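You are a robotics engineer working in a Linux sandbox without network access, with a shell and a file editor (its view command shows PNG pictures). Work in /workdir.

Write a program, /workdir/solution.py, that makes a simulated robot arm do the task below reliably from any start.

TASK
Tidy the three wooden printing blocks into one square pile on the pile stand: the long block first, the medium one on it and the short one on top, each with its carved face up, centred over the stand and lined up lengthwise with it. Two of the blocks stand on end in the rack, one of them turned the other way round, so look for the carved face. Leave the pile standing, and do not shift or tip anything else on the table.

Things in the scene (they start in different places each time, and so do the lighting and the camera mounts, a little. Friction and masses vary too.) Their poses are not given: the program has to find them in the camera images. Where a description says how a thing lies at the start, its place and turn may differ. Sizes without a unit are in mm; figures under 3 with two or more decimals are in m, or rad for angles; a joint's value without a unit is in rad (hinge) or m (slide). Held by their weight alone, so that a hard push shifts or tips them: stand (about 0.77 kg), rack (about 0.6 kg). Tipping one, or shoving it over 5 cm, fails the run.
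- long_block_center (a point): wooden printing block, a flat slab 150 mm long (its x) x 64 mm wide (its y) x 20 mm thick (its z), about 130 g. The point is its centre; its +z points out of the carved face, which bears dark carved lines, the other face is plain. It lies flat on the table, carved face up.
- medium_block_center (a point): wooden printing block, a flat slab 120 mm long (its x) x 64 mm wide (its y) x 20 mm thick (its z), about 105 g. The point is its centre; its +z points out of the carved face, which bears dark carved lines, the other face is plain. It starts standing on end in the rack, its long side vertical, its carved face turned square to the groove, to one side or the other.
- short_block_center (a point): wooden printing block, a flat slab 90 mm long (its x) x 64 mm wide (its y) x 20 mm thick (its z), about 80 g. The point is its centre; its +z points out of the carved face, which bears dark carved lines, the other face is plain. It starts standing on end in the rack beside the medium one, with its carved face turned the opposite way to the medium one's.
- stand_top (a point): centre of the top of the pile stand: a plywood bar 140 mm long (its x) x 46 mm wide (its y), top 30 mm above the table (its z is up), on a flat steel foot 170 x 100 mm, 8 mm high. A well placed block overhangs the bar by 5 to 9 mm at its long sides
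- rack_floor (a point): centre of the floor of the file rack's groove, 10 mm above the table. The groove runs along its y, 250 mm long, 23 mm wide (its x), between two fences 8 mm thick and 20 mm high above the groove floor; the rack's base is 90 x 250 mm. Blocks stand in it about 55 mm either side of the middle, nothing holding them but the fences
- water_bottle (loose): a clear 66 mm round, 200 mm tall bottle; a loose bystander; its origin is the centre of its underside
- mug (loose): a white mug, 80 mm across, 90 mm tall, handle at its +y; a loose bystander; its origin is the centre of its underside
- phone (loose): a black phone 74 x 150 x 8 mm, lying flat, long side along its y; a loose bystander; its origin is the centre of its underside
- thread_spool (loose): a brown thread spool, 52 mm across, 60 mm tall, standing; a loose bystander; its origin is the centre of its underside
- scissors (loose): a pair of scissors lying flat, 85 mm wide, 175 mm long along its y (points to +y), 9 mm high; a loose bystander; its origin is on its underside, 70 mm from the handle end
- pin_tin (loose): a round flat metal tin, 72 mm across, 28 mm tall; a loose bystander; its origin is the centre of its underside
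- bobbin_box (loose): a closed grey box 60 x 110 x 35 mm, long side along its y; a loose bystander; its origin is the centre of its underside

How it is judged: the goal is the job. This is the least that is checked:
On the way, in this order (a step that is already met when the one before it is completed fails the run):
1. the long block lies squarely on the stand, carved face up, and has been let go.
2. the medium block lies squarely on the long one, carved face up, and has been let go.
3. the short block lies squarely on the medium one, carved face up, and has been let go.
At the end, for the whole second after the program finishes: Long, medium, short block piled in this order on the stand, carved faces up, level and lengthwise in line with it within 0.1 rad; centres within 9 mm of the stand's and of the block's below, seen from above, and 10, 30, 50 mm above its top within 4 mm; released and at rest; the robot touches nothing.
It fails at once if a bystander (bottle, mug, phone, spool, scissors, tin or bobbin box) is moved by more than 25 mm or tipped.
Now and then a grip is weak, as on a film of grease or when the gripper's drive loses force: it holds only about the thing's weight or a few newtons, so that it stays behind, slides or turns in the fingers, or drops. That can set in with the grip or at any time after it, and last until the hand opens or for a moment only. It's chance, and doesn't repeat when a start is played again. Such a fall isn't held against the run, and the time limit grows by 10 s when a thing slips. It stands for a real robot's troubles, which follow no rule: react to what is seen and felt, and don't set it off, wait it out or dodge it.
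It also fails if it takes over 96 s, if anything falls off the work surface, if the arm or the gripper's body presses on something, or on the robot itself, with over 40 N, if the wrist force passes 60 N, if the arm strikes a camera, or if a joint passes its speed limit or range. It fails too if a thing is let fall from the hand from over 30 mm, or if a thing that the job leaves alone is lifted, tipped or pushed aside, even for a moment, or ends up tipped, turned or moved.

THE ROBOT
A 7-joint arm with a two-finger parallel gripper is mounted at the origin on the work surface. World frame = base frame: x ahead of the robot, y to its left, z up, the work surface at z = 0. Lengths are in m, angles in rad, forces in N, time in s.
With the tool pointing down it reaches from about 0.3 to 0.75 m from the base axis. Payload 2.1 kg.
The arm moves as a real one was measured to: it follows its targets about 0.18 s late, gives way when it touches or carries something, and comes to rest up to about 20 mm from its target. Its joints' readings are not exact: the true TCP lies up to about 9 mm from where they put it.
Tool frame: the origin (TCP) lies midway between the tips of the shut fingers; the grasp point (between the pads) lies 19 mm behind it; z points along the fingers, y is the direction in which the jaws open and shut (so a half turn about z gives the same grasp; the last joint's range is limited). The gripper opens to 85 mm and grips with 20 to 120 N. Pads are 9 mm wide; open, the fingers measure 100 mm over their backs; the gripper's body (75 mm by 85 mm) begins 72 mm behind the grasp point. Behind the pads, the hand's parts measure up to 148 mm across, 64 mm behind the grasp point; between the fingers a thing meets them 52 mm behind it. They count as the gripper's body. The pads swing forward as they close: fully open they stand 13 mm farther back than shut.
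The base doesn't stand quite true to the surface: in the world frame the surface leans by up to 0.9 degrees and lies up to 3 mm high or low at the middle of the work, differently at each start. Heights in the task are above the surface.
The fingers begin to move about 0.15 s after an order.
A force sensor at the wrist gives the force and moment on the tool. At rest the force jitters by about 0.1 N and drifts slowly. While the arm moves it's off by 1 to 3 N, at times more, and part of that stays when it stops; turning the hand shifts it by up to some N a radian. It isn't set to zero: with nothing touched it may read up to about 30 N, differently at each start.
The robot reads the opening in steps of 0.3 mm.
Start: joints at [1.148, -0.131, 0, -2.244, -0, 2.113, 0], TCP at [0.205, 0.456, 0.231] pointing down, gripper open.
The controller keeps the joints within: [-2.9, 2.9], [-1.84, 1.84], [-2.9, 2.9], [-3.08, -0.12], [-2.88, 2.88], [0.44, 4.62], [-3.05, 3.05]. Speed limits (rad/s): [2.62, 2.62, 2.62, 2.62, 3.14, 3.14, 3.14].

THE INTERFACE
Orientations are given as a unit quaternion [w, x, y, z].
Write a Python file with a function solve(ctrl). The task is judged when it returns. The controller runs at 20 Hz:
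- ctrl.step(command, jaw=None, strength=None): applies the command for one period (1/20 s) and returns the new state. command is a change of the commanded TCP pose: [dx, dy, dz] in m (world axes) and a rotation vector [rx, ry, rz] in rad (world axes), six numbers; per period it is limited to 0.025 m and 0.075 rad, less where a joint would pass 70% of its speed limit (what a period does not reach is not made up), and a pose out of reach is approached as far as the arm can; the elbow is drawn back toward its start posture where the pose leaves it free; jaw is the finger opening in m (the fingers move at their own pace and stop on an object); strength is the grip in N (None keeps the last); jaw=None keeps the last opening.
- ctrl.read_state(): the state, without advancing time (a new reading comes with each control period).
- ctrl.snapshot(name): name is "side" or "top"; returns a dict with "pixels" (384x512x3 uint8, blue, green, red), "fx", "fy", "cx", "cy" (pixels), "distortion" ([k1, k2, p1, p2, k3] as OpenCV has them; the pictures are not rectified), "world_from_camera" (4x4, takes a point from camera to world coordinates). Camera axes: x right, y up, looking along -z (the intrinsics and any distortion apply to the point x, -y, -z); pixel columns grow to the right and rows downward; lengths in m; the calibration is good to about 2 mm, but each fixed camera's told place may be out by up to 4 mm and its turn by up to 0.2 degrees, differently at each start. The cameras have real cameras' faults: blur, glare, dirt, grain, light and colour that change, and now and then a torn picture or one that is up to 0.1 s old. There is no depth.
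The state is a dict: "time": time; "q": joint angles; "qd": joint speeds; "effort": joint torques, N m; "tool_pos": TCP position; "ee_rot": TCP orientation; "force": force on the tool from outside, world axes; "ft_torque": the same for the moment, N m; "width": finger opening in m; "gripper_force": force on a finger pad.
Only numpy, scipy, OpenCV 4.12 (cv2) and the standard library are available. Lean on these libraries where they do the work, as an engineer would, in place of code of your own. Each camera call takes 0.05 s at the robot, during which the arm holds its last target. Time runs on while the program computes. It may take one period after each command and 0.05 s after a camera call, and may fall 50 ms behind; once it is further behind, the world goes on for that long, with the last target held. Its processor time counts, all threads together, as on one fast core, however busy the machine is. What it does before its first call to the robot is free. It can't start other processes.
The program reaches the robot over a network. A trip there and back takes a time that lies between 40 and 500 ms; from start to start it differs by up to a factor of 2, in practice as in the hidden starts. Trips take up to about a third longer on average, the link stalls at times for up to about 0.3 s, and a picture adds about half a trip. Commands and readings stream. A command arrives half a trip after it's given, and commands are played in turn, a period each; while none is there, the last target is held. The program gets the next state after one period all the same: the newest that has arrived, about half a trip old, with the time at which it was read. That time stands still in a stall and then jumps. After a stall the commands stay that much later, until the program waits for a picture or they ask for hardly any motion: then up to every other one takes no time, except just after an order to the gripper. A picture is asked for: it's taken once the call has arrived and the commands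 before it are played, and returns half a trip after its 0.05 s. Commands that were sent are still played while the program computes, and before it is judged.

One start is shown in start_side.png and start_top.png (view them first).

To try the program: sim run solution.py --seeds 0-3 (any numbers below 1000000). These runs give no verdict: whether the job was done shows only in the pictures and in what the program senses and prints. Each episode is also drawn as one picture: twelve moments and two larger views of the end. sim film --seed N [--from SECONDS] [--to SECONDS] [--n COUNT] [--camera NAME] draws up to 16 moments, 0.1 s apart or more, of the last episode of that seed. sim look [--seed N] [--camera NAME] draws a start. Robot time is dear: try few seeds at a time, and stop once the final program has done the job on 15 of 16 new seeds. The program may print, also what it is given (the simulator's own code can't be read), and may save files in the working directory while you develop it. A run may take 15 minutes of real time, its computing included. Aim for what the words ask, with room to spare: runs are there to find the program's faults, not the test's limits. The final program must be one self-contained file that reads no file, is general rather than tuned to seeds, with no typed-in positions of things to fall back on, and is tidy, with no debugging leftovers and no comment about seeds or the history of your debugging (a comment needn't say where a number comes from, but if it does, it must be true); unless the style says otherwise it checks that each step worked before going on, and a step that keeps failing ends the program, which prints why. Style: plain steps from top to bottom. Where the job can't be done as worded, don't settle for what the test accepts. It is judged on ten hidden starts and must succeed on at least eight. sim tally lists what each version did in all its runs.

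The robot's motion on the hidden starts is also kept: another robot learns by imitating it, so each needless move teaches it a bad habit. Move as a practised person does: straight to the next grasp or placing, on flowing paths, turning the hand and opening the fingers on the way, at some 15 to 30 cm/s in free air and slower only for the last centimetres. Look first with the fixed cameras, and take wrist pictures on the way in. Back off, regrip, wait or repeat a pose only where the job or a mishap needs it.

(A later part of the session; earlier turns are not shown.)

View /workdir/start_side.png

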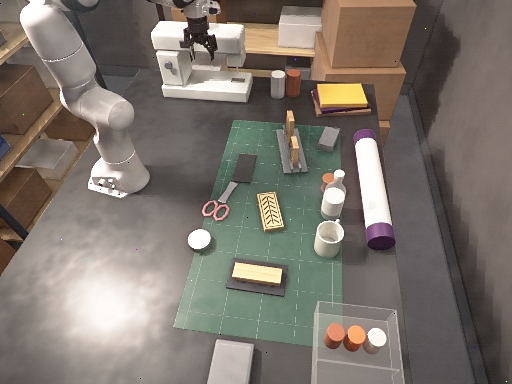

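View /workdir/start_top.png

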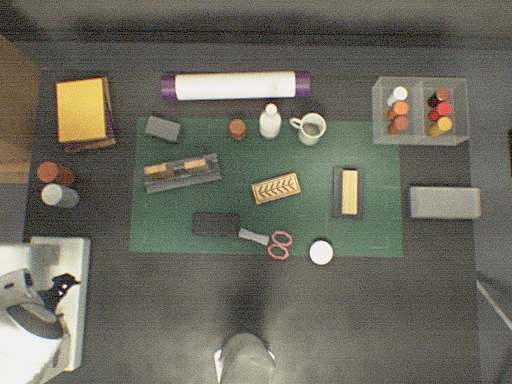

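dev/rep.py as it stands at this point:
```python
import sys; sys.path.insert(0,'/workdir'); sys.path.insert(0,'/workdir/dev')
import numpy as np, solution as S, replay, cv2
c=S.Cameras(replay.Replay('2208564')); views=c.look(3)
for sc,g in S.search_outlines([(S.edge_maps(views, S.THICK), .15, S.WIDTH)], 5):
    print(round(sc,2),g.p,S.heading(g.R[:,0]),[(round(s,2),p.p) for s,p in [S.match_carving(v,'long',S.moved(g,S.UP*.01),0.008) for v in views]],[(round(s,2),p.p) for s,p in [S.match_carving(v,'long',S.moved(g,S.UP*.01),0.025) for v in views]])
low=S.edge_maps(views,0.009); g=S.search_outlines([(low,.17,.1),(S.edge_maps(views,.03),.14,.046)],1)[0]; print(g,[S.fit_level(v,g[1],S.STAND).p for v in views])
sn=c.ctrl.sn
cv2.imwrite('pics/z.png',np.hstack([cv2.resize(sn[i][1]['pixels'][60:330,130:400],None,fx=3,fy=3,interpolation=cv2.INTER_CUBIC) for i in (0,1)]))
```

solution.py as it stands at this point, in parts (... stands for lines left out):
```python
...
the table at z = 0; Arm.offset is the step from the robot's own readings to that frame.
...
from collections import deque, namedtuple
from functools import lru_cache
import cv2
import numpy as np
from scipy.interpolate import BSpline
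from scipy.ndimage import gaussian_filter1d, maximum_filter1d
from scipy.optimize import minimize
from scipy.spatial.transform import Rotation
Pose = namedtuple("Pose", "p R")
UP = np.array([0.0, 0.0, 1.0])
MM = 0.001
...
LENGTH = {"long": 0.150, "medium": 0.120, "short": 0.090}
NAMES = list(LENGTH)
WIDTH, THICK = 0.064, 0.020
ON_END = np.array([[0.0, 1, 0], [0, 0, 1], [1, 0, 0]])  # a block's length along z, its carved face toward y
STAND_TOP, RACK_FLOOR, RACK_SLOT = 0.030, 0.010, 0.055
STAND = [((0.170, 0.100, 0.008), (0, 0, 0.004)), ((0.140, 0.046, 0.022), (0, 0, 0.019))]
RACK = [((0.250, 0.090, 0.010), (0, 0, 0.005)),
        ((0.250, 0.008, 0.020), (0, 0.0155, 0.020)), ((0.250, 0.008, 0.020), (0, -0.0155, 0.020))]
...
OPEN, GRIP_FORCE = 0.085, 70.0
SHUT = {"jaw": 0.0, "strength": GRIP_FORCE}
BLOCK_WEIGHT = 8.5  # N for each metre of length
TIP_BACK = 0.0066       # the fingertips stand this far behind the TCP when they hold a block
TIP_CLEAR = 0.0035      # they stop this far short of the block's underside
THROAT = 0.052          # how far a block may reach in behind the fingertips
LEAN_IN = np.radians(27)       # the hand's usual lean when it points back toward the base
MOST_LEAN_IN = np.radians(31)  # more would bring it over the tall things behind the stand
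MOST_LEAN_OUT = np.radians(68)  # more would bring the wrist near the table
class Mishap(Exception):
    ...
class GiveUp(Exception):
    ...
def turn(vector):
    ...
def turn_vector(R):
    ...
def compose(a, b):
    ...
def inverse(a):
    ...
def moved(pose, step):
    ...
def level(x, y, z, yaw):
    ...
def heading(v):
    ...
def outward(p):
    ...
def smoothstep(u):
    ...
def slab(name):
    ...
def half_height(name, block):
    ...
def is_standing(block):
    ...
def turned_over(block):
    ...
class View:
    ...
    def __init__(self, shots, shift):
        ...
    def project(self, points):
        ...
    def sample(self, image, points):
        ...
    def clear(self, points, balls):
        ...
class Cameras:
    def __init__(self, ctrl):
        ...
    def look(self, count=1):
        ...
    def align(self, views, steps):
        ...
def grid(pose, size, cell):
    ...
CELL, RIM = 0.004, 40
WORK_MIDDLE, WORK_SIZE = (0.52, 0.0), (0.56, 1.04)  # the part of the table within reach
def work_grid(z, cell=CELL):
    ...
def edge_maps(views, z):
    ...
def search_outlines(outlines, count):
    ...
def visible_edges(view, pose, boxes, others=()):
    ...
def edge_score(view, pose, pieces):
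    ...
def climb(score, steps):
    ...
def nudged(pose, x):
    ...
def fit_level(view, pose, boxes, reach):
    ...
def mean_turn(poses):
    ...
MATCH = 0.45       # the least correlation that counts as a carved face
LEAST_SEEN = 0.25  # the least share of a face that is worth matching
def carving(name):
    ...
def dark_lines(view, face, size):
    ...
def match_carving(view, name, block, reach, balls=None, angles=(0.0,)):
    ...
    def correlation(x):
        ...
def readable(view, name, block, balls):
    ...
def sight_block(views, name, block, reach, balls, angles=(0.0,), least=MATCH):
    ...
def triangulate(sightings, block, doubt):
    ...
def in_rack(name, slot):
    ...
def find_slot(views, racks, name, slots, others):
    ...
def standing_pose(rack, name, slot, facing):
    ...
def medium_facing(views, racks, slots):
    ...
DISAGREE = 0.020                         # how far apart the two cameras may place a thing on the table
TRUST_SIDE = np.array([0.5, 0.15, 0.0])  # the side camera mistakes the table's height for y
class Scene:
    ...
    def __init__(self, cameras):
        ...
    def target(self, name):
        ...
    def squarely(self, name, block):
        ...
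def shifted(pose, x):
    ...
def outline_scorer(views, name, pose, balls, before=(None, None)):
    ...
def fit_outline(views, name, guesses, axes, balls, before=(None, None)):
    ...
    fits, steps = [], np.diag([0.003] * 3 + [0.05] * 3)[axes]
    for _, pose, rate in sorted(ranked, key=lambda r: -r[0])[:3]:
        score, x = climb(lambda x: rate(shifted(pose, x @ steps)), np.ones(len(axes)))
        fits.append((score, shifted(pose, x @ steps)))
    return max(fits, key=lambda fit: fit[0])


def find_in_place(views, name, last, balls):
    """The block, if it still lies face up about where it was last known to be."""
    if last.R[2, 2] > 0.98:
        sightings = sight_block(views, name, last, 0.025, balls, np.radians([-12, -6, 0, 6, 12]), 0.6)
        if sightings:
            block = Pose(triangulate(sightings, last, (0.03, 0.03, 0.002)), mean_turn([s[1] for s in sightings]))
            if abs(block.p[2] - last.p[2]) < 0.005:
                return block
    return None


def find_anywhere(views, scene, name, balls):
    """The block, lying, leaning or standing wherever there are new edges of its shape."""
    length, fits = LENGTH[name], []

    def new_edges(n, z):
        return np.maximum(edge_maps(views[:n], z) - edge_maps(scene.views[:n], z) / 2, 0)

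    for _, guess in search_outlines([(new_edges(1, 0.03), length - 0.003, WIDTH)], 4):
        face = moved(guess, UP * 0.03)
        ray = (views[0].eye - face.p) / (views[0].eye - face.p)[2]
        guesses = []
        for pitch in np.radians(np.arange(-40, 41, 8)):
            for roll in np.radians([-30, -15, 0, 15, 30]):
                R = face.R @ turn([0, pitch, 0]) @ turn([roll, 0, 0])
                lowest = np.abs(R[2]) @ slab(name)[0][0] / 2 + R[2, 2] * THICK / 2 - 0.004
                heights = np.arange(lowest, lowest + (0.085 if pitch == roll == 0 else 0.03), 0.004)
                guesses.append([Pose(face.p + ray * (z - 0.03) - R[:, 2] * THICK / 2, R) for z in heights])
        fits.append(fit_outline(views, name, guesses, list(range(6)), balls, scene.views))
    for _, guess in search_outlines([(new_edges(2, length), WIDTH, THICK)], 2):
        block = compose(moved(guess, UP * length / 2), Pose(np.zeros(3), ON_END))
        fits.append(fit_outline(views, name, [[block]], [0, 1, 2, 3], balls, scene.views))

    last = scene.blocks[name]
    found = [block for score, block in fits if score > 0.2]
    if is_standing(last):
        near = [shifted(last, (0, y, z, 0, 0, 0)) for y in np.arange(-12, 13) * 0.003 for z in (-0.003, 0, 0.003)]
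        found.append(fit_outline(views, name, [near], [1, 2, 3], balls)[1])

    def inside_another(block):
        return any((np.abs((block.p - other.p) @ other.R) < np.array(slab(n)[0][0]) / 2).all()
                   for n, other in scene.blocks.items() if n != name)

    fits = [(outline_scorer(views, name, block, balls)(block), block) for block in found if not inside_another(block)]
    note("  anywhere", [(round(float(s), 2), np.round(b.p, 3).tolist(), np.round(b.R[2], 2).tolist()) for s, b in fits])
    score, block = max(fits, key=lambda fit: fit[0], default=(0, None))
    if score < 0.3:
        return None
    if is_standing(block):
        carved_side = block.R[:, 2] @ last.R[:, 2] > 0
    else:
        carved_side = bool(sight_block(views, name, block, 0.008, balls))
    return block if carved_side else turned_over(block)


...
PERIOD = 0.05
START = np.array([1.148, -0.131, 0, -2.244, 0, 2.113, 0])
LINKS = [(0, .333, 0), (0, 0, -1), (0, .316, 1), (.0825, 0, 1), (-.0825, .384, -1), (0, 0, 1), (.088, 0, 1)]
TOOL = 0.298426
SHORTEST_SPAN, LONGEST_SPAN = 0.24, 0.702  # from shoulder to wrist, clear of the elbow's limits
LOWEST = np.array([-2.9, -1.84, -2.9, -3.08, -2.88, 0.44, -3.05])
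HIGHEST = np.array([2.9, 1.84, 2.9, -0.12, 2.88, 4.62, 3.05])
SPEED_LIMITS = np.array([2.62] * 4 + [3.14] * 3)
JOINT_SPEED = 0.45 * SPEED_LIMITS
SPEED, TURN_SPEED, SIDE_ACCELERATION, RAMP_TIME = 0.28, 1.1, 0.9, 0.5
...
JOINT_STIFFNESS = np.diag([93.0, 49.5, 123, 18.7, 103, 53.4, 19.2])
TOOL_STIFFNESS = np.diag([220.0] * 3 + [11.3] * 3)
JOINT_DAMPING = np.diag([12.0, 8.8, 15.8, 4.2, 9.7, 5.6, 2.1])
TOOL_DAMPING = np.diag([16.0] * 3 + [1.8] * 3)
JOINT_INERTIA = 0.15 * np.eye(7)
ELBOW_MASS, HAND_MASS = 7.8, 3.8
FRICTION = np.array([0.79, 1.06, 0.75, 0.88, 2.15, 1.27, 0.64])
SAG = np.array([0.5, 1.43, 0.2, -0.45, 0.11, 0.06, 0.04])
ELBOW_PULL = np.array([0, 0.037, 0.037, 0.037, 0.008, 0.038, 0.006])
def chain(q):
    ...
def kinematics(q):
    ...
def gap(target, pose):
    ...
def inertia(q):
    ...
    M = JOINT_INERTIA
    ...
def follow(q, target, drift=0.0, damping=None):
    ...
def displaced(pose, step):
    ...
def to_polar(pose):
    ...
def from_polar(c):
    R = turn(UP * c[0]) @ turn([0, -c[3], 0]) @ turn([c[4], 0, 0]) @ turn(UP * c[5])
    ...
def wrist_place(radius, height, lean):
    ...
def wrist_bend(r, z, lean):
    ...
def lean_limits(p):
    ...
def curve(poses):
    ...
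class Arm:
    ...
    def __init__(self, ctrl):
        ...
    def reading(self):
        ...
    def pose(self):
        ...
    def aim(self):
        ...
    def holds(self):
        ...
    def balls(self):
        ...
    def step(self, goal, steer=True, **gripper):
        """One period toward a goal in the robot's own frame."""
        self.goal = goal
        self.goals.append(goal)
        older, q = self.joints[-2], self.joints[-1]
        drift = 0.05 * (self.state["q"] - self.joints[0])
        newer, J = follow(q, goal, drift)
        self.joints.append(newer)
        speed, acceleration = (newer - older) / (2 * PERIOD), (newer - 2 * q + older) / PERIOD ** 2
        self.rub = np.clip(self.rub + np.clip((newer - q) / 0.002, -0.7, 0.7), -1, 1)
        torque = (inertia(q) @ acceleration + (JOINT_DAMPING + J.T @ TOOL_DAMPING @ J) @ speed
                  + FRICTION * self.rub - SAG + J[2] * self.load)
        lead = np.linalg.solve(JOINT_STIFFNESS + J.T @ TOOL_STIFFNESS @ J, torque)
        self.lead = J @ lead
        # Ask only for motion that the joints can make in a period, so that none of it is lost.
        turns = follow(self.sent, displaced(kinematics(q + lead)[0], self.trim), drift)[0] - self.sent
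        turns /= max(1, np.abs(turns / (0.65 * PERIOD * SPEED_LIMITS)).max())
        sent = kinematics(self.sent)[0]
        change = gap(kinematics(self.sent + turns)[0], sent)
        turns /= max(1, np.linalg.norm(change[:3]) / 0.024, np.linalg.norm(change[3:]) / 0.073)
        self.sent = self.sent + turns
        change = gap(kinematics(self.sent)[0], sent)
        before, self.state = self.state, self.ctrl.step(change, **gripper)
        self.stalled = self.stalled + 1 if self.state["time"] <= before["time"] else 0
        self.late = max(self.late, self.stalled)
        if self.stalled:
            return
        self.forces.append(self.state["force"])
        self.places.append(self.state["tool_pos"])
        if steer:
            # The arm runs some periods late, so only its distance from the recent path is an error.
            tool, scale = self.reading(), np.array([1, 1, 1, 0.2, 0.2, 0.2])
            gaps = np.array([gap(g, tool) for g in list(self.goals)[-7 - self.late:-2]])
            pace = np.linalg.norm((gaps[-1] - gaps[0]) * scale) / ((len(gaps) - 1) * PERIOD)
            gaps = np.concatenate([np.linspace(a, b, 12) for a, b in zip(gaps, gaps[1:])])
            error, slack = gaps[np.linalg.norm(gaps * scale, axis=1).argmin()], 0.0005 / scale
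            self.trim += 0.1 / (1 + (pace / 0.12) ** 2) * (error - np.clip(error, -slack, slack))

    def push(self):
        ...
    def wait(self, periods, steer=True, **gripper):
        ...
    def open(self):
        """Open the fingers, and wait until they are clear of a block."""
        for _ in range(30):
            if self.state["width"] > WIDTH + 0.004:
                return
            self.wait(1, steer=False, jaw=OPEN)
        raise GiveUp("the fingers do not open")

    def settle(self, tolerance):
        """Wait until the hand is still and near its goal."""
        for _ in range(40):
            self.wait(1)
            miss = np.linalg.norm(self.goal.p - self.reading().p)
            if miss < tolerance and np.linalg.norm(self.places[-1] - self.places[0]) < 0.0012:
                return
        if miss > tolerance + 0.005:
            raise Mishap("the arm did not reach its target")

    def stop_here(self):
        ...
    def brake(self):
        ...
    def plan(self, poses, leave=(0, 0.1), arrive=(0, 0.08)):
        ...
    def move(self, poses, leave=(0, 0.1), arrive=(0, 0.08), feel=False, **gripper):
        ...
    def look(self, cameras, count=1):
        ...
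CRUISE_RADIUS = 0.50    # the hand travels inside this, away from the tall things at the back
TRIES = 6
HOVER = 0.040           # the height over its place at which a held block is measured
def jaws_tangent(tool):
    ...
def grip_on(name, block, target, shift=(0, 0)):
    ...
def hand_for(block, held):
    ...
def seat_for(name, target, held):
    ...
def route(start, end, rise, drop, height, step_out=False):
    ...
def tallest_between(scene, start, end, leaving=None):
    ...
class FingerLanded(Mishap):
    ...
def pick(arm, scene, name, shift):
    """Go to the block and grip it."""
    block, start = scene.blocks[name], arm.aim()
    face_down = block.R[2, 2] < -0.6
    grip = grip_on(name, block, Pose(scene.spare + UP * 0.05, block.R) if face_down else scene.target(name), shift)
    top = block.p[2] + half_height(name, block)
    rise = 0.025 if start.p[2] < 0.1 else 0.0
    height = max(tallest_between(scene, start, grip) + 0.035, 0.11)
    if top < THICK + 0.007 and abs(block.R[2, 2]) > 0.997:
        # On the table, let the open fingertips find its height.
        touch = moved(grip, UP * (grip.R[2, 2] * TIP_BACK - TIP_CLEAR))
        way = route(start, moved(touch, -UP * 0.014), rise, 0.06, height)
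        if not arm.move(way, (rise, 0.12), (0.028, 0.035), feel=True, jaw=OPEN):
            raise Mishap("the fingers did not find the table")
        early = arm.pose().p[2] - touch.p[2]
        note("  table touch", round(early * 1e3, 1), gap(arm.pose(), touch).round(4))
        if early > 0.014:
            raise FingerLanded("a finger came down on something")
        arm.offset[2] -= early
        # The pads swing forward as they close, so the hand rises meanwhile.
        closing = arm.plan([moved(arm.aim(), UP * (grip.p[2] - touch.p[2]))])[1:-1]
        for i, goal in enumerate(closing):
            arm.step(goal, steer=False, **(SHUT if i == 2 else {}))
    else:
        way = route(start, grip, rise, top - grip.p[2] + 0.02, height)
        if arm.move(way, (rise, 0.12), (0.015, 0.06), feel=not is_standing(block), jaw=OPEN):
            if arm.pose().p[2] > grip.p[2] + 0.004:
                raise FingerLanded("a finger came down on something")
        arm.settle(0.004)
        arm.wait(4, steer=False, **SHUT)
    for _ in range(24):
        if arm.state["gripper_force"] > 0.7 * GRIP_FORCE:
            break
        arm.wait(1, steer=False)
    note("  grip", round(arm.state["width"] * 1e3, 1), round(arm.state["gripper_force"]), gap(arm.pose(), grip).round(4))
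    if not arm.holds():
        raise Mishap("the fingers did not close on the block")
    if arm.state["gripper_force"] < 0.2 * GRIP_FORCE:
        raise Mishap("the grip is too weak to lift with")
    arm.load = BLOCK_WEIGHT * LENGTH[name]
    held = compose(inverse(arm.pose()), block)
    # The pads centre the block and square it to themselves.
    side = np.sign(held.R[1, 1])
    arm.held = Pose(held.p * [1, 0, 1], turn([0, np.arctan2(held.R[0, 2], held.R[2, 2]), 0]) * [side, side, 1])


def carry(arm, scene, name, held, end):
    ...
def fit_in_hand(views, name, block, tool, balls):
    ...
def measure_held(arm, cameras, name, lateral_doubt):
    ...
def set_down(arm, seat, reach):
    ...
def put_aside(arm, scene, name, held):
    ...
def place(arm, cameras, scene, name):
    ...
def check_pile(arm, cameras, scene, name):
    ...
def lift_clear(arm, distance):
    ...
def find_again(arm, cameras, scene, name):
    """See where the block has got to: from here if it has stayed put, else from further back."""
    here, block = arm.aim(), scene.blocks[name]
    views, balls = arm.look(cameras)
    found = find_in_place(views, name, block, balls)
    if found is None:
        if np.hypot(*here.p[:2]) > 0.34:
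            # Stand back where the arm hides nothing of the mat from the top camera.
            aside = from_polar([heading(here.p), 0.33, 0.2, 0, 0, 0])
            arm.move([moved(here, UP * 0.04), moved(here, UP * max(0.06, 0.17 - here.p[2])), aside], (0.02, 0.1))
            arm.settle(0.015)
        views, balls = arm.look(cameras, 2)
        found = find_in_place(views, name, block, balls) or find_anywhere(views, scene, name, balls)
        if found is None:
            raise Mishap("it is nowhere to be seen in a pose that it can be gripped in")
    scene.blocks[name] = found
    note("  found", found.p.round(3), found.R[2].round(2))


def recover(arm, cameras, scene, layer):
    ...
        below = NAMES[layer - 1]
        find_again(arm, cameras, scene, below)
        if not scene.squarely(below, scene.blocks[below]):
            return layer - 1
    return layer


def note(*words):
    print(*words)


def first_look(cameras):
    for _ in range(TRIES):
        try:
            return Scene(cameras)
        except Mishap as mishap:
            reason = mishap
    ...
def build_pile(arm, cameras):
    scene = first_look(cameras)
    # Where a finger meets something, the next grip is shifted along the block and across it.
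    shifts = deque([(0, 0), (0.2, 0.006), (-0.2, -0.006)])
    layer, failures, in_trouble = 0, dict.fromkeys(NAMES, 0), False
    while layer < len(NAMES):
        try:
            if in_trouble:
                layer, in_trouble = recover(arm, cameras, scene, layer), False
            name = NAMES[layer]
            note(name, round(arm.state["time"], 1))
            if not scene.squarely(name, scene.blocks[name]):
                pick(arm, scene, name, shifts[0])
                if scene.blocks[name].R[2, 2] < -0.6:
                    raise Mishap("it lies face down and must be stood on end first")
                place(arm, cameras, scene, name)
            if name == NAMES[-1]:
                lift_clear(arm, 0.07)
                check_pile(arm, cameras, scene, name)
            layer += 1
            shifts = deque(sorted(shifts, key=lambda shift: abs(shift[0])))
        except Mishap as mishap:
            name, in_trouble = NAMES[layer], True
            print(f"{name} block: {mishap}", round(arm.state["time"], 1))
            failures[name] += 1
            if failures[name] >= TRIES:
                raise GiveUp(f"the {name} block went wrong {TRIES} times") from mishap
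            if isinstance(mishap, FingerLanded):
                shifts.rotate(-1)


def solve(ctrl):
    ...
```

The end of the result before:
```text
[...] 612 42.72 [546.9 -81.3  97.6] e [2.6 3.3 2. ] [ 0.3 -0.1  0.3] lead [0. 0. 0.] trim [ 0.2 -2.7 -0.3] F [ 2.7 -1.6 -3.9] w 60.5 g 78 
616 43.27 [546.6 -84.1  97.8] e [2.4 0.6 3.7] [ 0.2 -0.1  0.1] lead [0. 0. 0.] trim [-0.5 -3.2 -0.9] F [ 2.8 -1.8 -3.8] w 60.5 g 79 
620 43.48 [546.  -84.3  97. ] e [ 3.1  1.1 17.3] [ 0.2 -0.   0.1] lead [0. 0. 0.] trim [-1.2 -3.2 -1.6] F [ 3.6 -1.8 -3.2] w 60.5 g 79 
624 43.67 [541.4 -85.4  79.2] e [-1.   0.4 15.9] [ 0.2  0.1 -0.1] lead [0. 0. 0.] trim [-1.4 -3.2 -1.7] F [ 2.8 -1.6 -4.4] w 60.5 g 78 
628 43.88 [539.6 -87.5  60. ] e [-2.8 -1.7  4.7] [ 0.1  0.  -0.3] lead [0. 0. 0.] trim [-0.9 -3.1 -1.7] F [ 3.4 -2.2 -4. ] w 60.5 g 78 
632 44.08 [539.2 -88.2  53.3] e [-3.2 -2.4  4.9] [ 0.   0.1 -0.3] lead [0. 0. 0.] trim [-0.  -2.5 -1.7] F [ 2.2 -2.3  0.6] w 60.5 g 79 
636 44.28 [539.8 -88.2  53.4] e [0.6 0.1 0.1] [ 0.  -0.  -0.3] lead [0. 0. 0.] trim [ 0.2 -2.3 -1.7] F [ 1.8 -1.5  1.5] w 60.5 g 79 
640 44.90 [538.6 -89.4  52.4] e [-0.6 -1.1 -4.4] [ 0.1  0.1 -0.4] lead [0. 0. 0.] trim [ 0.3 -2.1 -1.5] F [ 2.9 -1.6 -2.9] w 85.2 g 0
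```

```bash
cd /workdir && python3 - <<'E'
s=open('solution.py').read()
old=s[s.index('def find_in_place'):s.index('def find_anywhere')]
new='''def find_in_place(views, name, last, balls, reach=0.025, most_turn=12, cameras_needed=1):
    """The block, if it lies face up near a pose and at its height, turned by up to some degrees."""
    if last.R[2, 2] > 0.98:
        sightings = sight_block(views, name, last, reach, balls, np.radians(np.arange(-most_turn, most_turn + 1, 6)), 0.66)
        if len(sightings) >= cameras_needed:
            block = Pose(triangulate(sightings, last, (0.05, 0.05, 0.002)), sightings[0][1].R)
            if abs(block.p[2] - last.p[2]) < 0.005:
                return block
    return None


'''
s=s.replace(old,new)
s=s.replace("""        found = find_in_place(views, name, block, balls) or find_anywhere(views, scene, name, balls)
""","""        found = (find_in_place(views, name, block, balls)
                 or find_in_place(views, name, scene.target(name), balls, 0.06, 36, 2)
                 or find_anywhere(views, scene, name, balls))
""")
open('solution.py','w').write(s)
E
cat > dev/rep.py <<'E'
import sys,time; sys.path.insert(0,'/workdir'); sys.path.insert(0,'/workdir/dev')
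import numpy as np, solution as S, replay, cv2
cv2.setNumThreads(1)
for r,name,times in (('2210330','medium',(20,24,31,39)),('2209841','medium',(18,23)),('2208129','medium',(18,22)),('2208129','short',(38,42)),('2203819','medium',(26,30,40,44))):
    rp=replay.Replay(r); c=S.Cameras(rp); sc=S.Scene(c); sc.blocks['long']=sc.target('long')
    if name=='short': sc.blocks['medium']=sc.target('medium')
    arm=S.Arm(rp)
    for a,b in zip(times[::2],times[1::2]):
        sn=[x for x in rp.sn if a<x[3]['time']<b and np.hypot(*x[3]['tool_pos'][:2])<0.36]
        for i in range(0,len(sn)-3,4):
            views=[S.View([x[1] for x in sn[i:i+4] if x[0]==n],sh) for n,sh in zip(('top','side'),c.shifts)]
            arm.state=sn[i][3]; balls=arm.balls(); print(r,name,'t',round(sn[i][3]['time'],1))
            t=time.process_time(); f=S.find_in_place(views,name,sc.target(name),balls,0.06,36,2); print('   pile',f and f.p,'%.2fs'%(time.process_time()-t))
            t=time.process_time(); f=S.find_anywhere(views,sc,name,balls); print('   any',f and f.p,'%.2fs'%(time.process_time()-t))
E
OMP_NUM_THREADS=1 python3 dev/rep.py | cut -c1-260
```

View /workdir/pics/z2210330.png

```text
  long [0.86, 0.84] [ 0.519 -0.334  0.01 ] stand [ 0.544 -0.083  0.   ]
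  rack [0.37 0.43 0.48] [-2.1 -1.6  0. ]
  evidence 2.54
2210330 medium t 21.8
  sight medium [(0.68, [19.3, 0.2], -0.1), (0.58, [21.7, -16.2], 0.3)]
   pile None 0.32s
  anywhere [(0.51, [0.509, 0.008, 0.012], [-0.01, -0.01, 1.0]), (0.32, [0.473, -0.082, 0.055], [1.0, 0.0, 0.0]), (0.27, [0.574, -0.08, 0.062], [1.0, 0.0, 0.0]), (0.26, [0.502, 0.248, 0.07], [1.0, 0.0, 0.0])]
  sight medium [(0.86, [-1.9, -0.1], -0.8), (0.77, [-0.4, 2.1], -0.6)]
   any [0.509 0.008 0.012] 1.12s
2210330 medium t 33.0
  sight medium [(0.88, [-23.6, 15.3], 1.2), (0.83, [-25.5, 15.0], 1.4)]
   pile [ 0.519 -0.068  0.06 ] 0.33s
  anywhere [(0.25, [0.597, -0.08, 0.064], [1.0, 0.0, 0.0]), (0.27, [0.502, 0.258, 0.07], [1.0, 0.0, 0.0])]
   any None 0.80s
2210330 medium t 34.7
  sight medium [(0.88, [-23.6, 15.3], 1.2), (0.84, [-25.5, 15.0], 1.5)]
   pile [ 0.519 -0.068  0.06 ] 0.32s
  anywhere [(0.26, [0.502, 0.248, 0.07], [1.0, 0.0, 0.0])]
   any None 0.79s
2210330 medium t 35.5
  sight medium [(0.88, [-23.6, 15.3], 1.2), (0.83, [-25.5, 15.0], 1.4)]
   pile [ 0.519 -0.068  0.06 ] 0.30s
  anywhere [(0.46, [0.518, -0.066, 0.057], [-0.0, 0.07, 1.0]), (0.27, [0.597, -0.08, 0.064], [1.0, 0.0, 0.0]), (0.26, [0.502, 0.249, 0.07], [1.0, 0.0, 0.0])]
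  sight medium [(0.88, [2.4, -1.4], -0.9), (0.76, [0.4, 0.3], -0.4)]
   any [ 0.518 -0.066  0.057] 0.84s
2210330 medium t 37.2
  sight medium [(0.88, [-23.6, 15.3], 1.1), (0.83, [-25.5, 14.9], 1.5)]
   pile [ 0.519 -0.068  0.06 ] 0.30s
  anywhere [(0.45, [0.518, -0.066, 0.057], [0.0, 0.05, 1.0]), (0.26, [0.597, -0.08, 0.065], [1.0, 0.0, 0.0]), (0.26, [0.5, 0.252, 0.07], [1.0, 0.0, 0.0])]
  sight medium [(0.88, [2.4, -1.5], -0.6), (0.78, [0.2, 0.6], -0.2)]
   any [ 0.518 -0.066  0.057] 0.87s
  long [0.89, 0.91] [ 0.399 -0.374  0.012] stand [ 0.57  -0.176  0.   ]
  rack [0.38 0.46 0.51] [ 4.6 -0.8  0. ]
  evidence 0.29
2209841 medium t 20.1
  sight medium [(0.71, [25.5, 1.8], -0.4), (0.65, [-4.4, 15.0], -0.8)]
   pile None 0.31s
  anywhere [(0.63, [0.49, -0.06, 0.011], [-0.01, 0.07, 1.0]), (0.62, [0.49, -0.06, 0.011], [-0.0, 0.08, 1.0]), (0.27, [0.467, -0.159, 0.064], [1.0, 0.0, 0.0]), (0.24, [0.243, 0.015, 0.101], [1.0, 0.0, 0.0]), (0.36, [0.562, 0.153, 0.069], [1.0, 0.0, 0.0])]
  sight medium [(0.87, [-0.9, 0.1], -0.2), (0.78, [2.0, 0.6], -0.8)]
   any [ 0.49  -0.06   0.011] 1.09s
  long [0.89, 0.89] [ 0.498 -0.343  0.012] stand [ 0.551 -0.019  0.   ]
  rack [0.38 0.38 0.54] [-1.4 -4.2  0. ]
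  evidence 2.22
2208129 medium t 20.2
  sight medium [(0.74, [-20.6, -1.0], 0.3), (0.62, [0.9, -18.1], 0.5)]
   pile None 0.30s
  anywhere [(0.46, [0.609, 0.184, 0.067], [1.0, 0.0, 0.0]), (0.3, [0.604, -0.016, 0.063], [1.0, 0.0, 0.0]), (0.47, [0.609, 0.184, 0.068], [1.0, 0.0, 0.0])]
   any [0.609 0.184 0.068] 0.92s
  long [0.89, 0.89] [ 0.498 -0.343  0.012] stand [ 0.551 -0.019  0.   ]
  rack [0.38 0.38 0.54] [-1.4 -4.2  0. ]
  evidence 2.22
2208129 short t 39.3
  sight short [(0.73, [8.6, -0.8], -1.7), (0.63, [-9.6, -18.4], -1.3)]
   pile None 0.28s
  anywhere [(0.47, [0.557, 0.29, 0.053], [1.0, 0.0, 0.0])]
   any [0.557 0.29  0.053] 0.92s
  long [0.87, 0.87] [ 0.589 -0.138  0.009] stand [ 0.492 -0.305  0.   ]
  rack [0.44 0.47 0.51] [ 0.  -3.3  0. ]
  evidence 1.62
2203819 medium t 27.3
  sight medium [(0.72, [-24.0, 4.2], 0.1), (0.68, [21.6, -11.4], 0.0)]
   pile None 0.30s
  anywhere [(0.63, [0.59, -0.142, 0.008], [0.02, -0.02, 1.0]), (0.47, [0.472, -0.301, 0.052], [0.01, -0.53, 0.85]), (0.3, [0.465, -0.33, 0.058], [1.0, 0.0, 0.0]), (0.29, [0.543, -0.287, 0.066], [1.0, 0.0, 0.0]), (0.35, [0.55, 0.214, 0.068], [1.0, 0.0, 0.0])]
  sight medium [(0.13, [-2.3, 1.0], -1.5), (0.15, [-0.4, 2.2], -0.5)]
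   any [ 0.59  -0.142  0.008] 0.97s
2203819 medium t 41.2
  sight medium [(0.72, [-24.0, 4.2], 0.1), (0.68, [-17.6, -11.4], -0.0)]
   pile None 0.29s
  anywhere [(0.47, [0.472, -0.301, 0.052], [0.01, -0.52, 0.85]), (0.48, [0.504, -0.303, 0.055], [-0.05, 0.51, 0.86]), (0.52, [0.589, -0.142, 0.061], [1.0, 0.0, 0.0]), (0.3, [0.569, -0.136, 0.056], [1.0, 0.0, 0.0]), (0.36, [0.55, 0.214, 0.068], [1.0, 0.0, 0.0])
   any [ 0.589 -0.142  0.061] 0.90s
```

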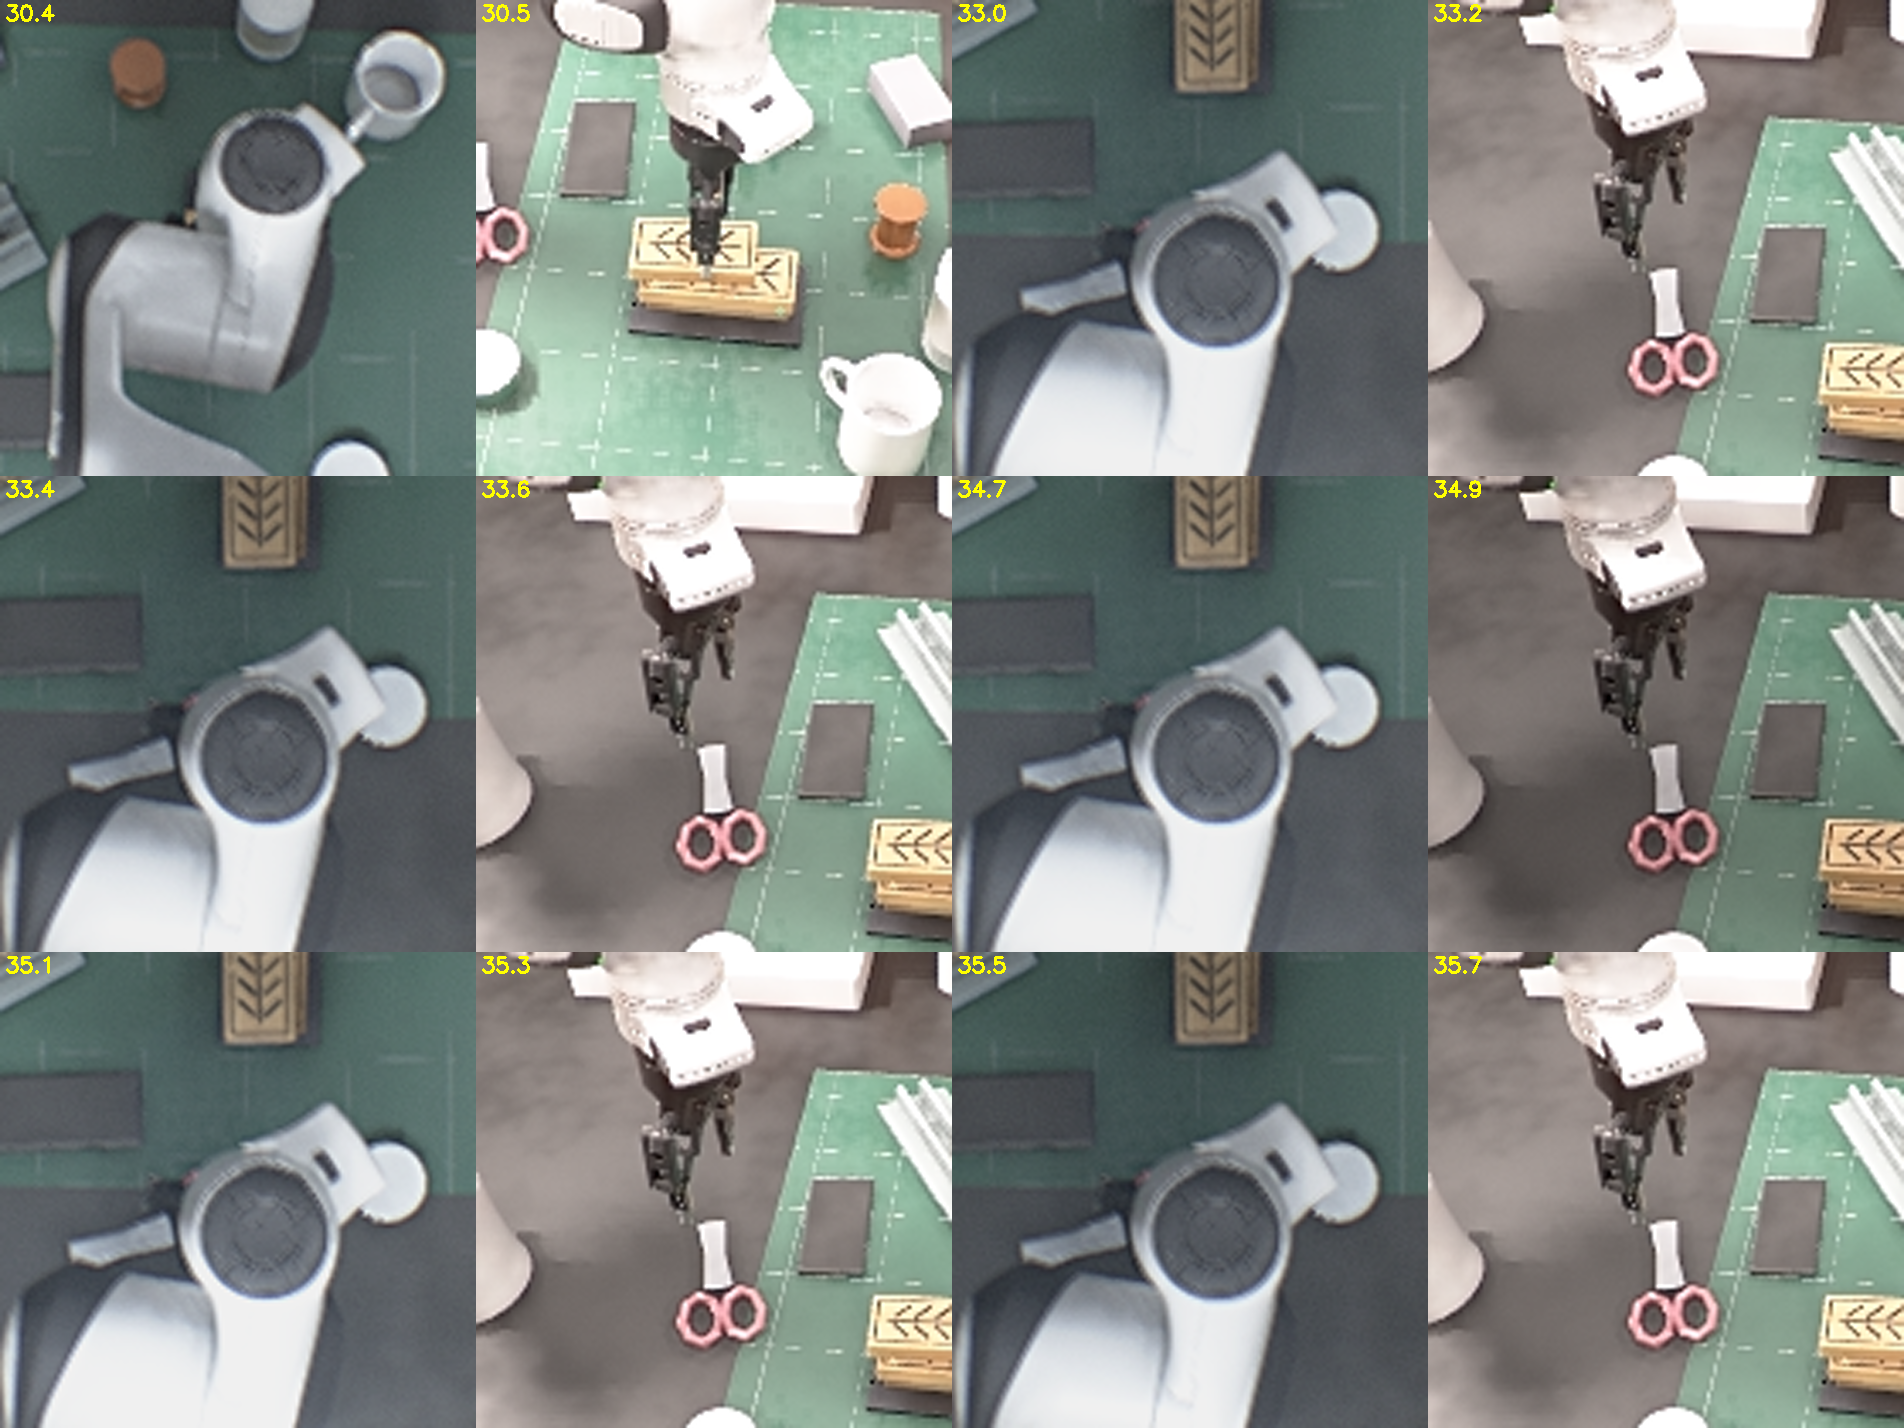

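```bash
cd /workdir && python3 - <<'E'
s=open('solution.py').read()
old=s[s.index('    def inside_another'):s.index('    note("  anywhere"')]
new='''    def cuts_another(block):
        points = grid(block, (length, WIDTH), 0.008)
        return any((np.abs((points - other.p) @ other.R) < np.array(slab(n)[0][0]) / 2).all(-1).mean() > 0.1
                   for n, other in scene.blocks.items() if n != name)

    fits = [(outline_scorer(views, name, block, balls)(block), block) for block in found if not cuts_another(block)]
'''
s=s.replace(old,new)
s=s.replace("length - 0.003, WIDTH)], 4):","length - 0.003, WIDTH)], 6):")
old=s[s.index('    for _ in range(24):'):s.index('    note("  grip"')]
s=s.replace(old,"    arm.await_grip()\n")
s=s.replace('''    def settle(self, tolerance):''','''    def await_grip(self):
        """Wait until the closing fingers press firmly or have come to a stop."""
        widths = deque([OPEN], 4)
        for _ in range(24):
            if not self.stalled:
                widths.append(self.state["width"])
            stopped = max(widths) < OPEN - 0.005 and np.ptp(widths) < 0.0005
            if stopped or self.state["gripper_force"] > 0.7 * GRIP_FORCE:
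                return
            self.wait(1, steer=False)

    def settle(self, tolerance):''')
s=s.replace('''        sightings = sight_block(views, name, last, reach, balls, np.radians(np.arange(-most_turn, most_turn + 1, 6)), 0.66)
''','''        angles = np.radians(np.arange(-most_turn, most_turn + 1, 6))
        sightings = sight_block(views, name, last, reach, balls, angles, 0.66)
''')
open('solution.py','w').write(s)
E
OMP_NUM_THREADS=1 python3 dev/rep.py | grep -E "any|pile" | cut -c1-260
cp solution.py dev/solution_notes.py
cat > dev/strip.py <<'E'
import re
s=open('/workdir/dev/solution_notes.py').read()
s=s.replace('def note(*words):\n    print(*words)\n\n\n','')
s=re.sub(r'^ *note\(.*\n','',s,flags=re.M)
s=s.replace('        self.lead = J @ lead\n','')
s=s.replace('{mishap}", round(arm.state["time"], 1))','{mishap}.")')
open('/workdir/solution.py','w').write(s)
E
python3 dev/strip.py; grep -n "note\|print" solution.py; python3 -m pyflakes solution.py; awk 'length>120{print FILENAME": "FNR}' solution.py
python3 - <<'E'
import re,ast
s=open('/workdir/solution.py').read()
names=set()
for n in ast.walk(ast.parse(s)):
    if isinstance(n,(ast.FunctionDef,ast.ClassDef)): names.add(n.name)
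    if isinstance(n,ast.Name) and isinstance(n.ctx,ast.Store): names.add(n.id)
    if isinstance(n,ast.Attribute) and isinstance(n.ctx,ast.Store): names.add(n.attr)
    if isinstance(n,ast.alias): names.add(n.asname or n.name)
print([n for n in names if len(re.findall(r'\b'+n+r'\b',s))<2])
E
```

```text
   pile None 0.31s
  anywhere [(0.51, [0.509, 0.008, 0.012], [-0.01, -0.01, 1.0]), (0.37, [0.532, 0.005, 0.012], [-0.1, -0.1, 0.99]), (0.26, [0.502, 0.248, 0.07], [1.0, 0.0, 0.0])]
   any [0.509 0.008 0.012] 1.44s
   pile [ 0.519 -0.068  0.06 ] 0.30s
  anywhere [(0.44, [0.518, -0.066, 0.058], [-0.0, 0.07, 1.0]), (0.27, [0.502, 0.258, 0.07], [1.0, 0.0, 0.0])]
   any [ 0.518 -0.066  0.058] 1.20s
   pile [ 0.519 -0.068  0.06 ] 0.32s
  anywhere [(0.45, [0.518, -0.066, 0.057], [-0.0, 0.07, 1.0]), (0.45, [0.304, -0.067, 0.045], [-0.46, -0.03, 0.89]), (0.26, [0.502, 0.248, 0.07], [1.0, 0.0, 0.0])]
   any [ 0.518 -0.066  0.057] 1.17s
   pile [ 0.519 -0.068  0.06 ] 0.31s
  anywhere [(0.46, [0.518, -0.066, 0.057], [-0.0, 0.07, 1.0]), (0.46, [0.306, -0.07, 0.044], [-0.53, -0.01, 0.85]), (0.26, [0.502, 0.249, 0.07], [1.0, 0.0, 0.0])]
   any [ 0.518 -0.066  0.057] 1.23s
   pile [ 0.519 -0.068  0.06 ] 0.31s
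  anywhere [(0.45, [0.518, -0.066, 0.057], [0.0, 0.05, 1.0]), (0.46, [0.305, -0.069, 0.043], [-0.53, -0.01, 0.85]), (0.26, [0.5, 0.252, 0.07], [1.0, 0.0, 0.0])]
   any [ 0.305 -0.069  0.043] 1.25s
   pile None 0.31s
  anywhere [(0.63, [0.49, -0.06, 0.011], [-0.01, 0.07, 1.0]), (0.62, [0.49, -0.06, 0.011], [-0.0, 0.08, 1.0]), (0.34, [0.441, -0.075, 0.01], [0.04, 0.06, 1.0]), (0.27, [0.467, -0.159, 0.064], [1.0, 0.0, 0.0]), (0.24, [0.243, 0.015, 0.101], [1.0, 0.0, 0.0]), (0
   any [ 0.49  -0.06   0.011] 1.58s
   pile None 0.31s
  anywhere [(0.46, [0.609, 0.184, 0.067], [1.0, 0.0, 0.0]), (0.47, [0.609, 0.184, 0.068], [1.0, 0.0, 0.0])]
   any [0.609 0.184 0.068] 1.20s
   pile None 0.28s
  anywhere [(0.47, [0.557, 0.29, 0.053], [1.0, 0.0, 0.0])]
   any [0.557 0.29  0.053] 1.14s
   pile None 0.27s
  anywhere [(0.63, [0.59, -0.142, 0.008], [0.02, -0.02, 1.0]), (0.51, [0.351, -0.107, 0.01], [-0.78, -0.37, 0.51]), (0.35, [0.55, 0.214, 0.068], [1.0, 0.0, 0.0])]
   any [ 0.59  -0.142  0.008] 1.33s
   pile None 0.29s
  anywhere [(0.49, [0.349, -0.099, 0.008], [-0.7, -0.41, 0.58]), (0.52, [0.589, -0.142, 0.061], [1.0, 0.0, 0.0]), (0.3, [0.569, -0.136, 0.056], [1.0, 0.0, 0.0]), (0.36, [0.55, 0.214, 0.068], [1.0, 0.0, 0.0])]
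   any [ 0.589 -0.142  0.061] 1.29s
1:"""Pile the long, medium and short printing blocks on the stand, carved faces up.
1226:            print(f"{name} block: {mishap}.")
1238:        print("The pile stands.")
1240:        print(f"Stopped: {reason}.")
[]
```

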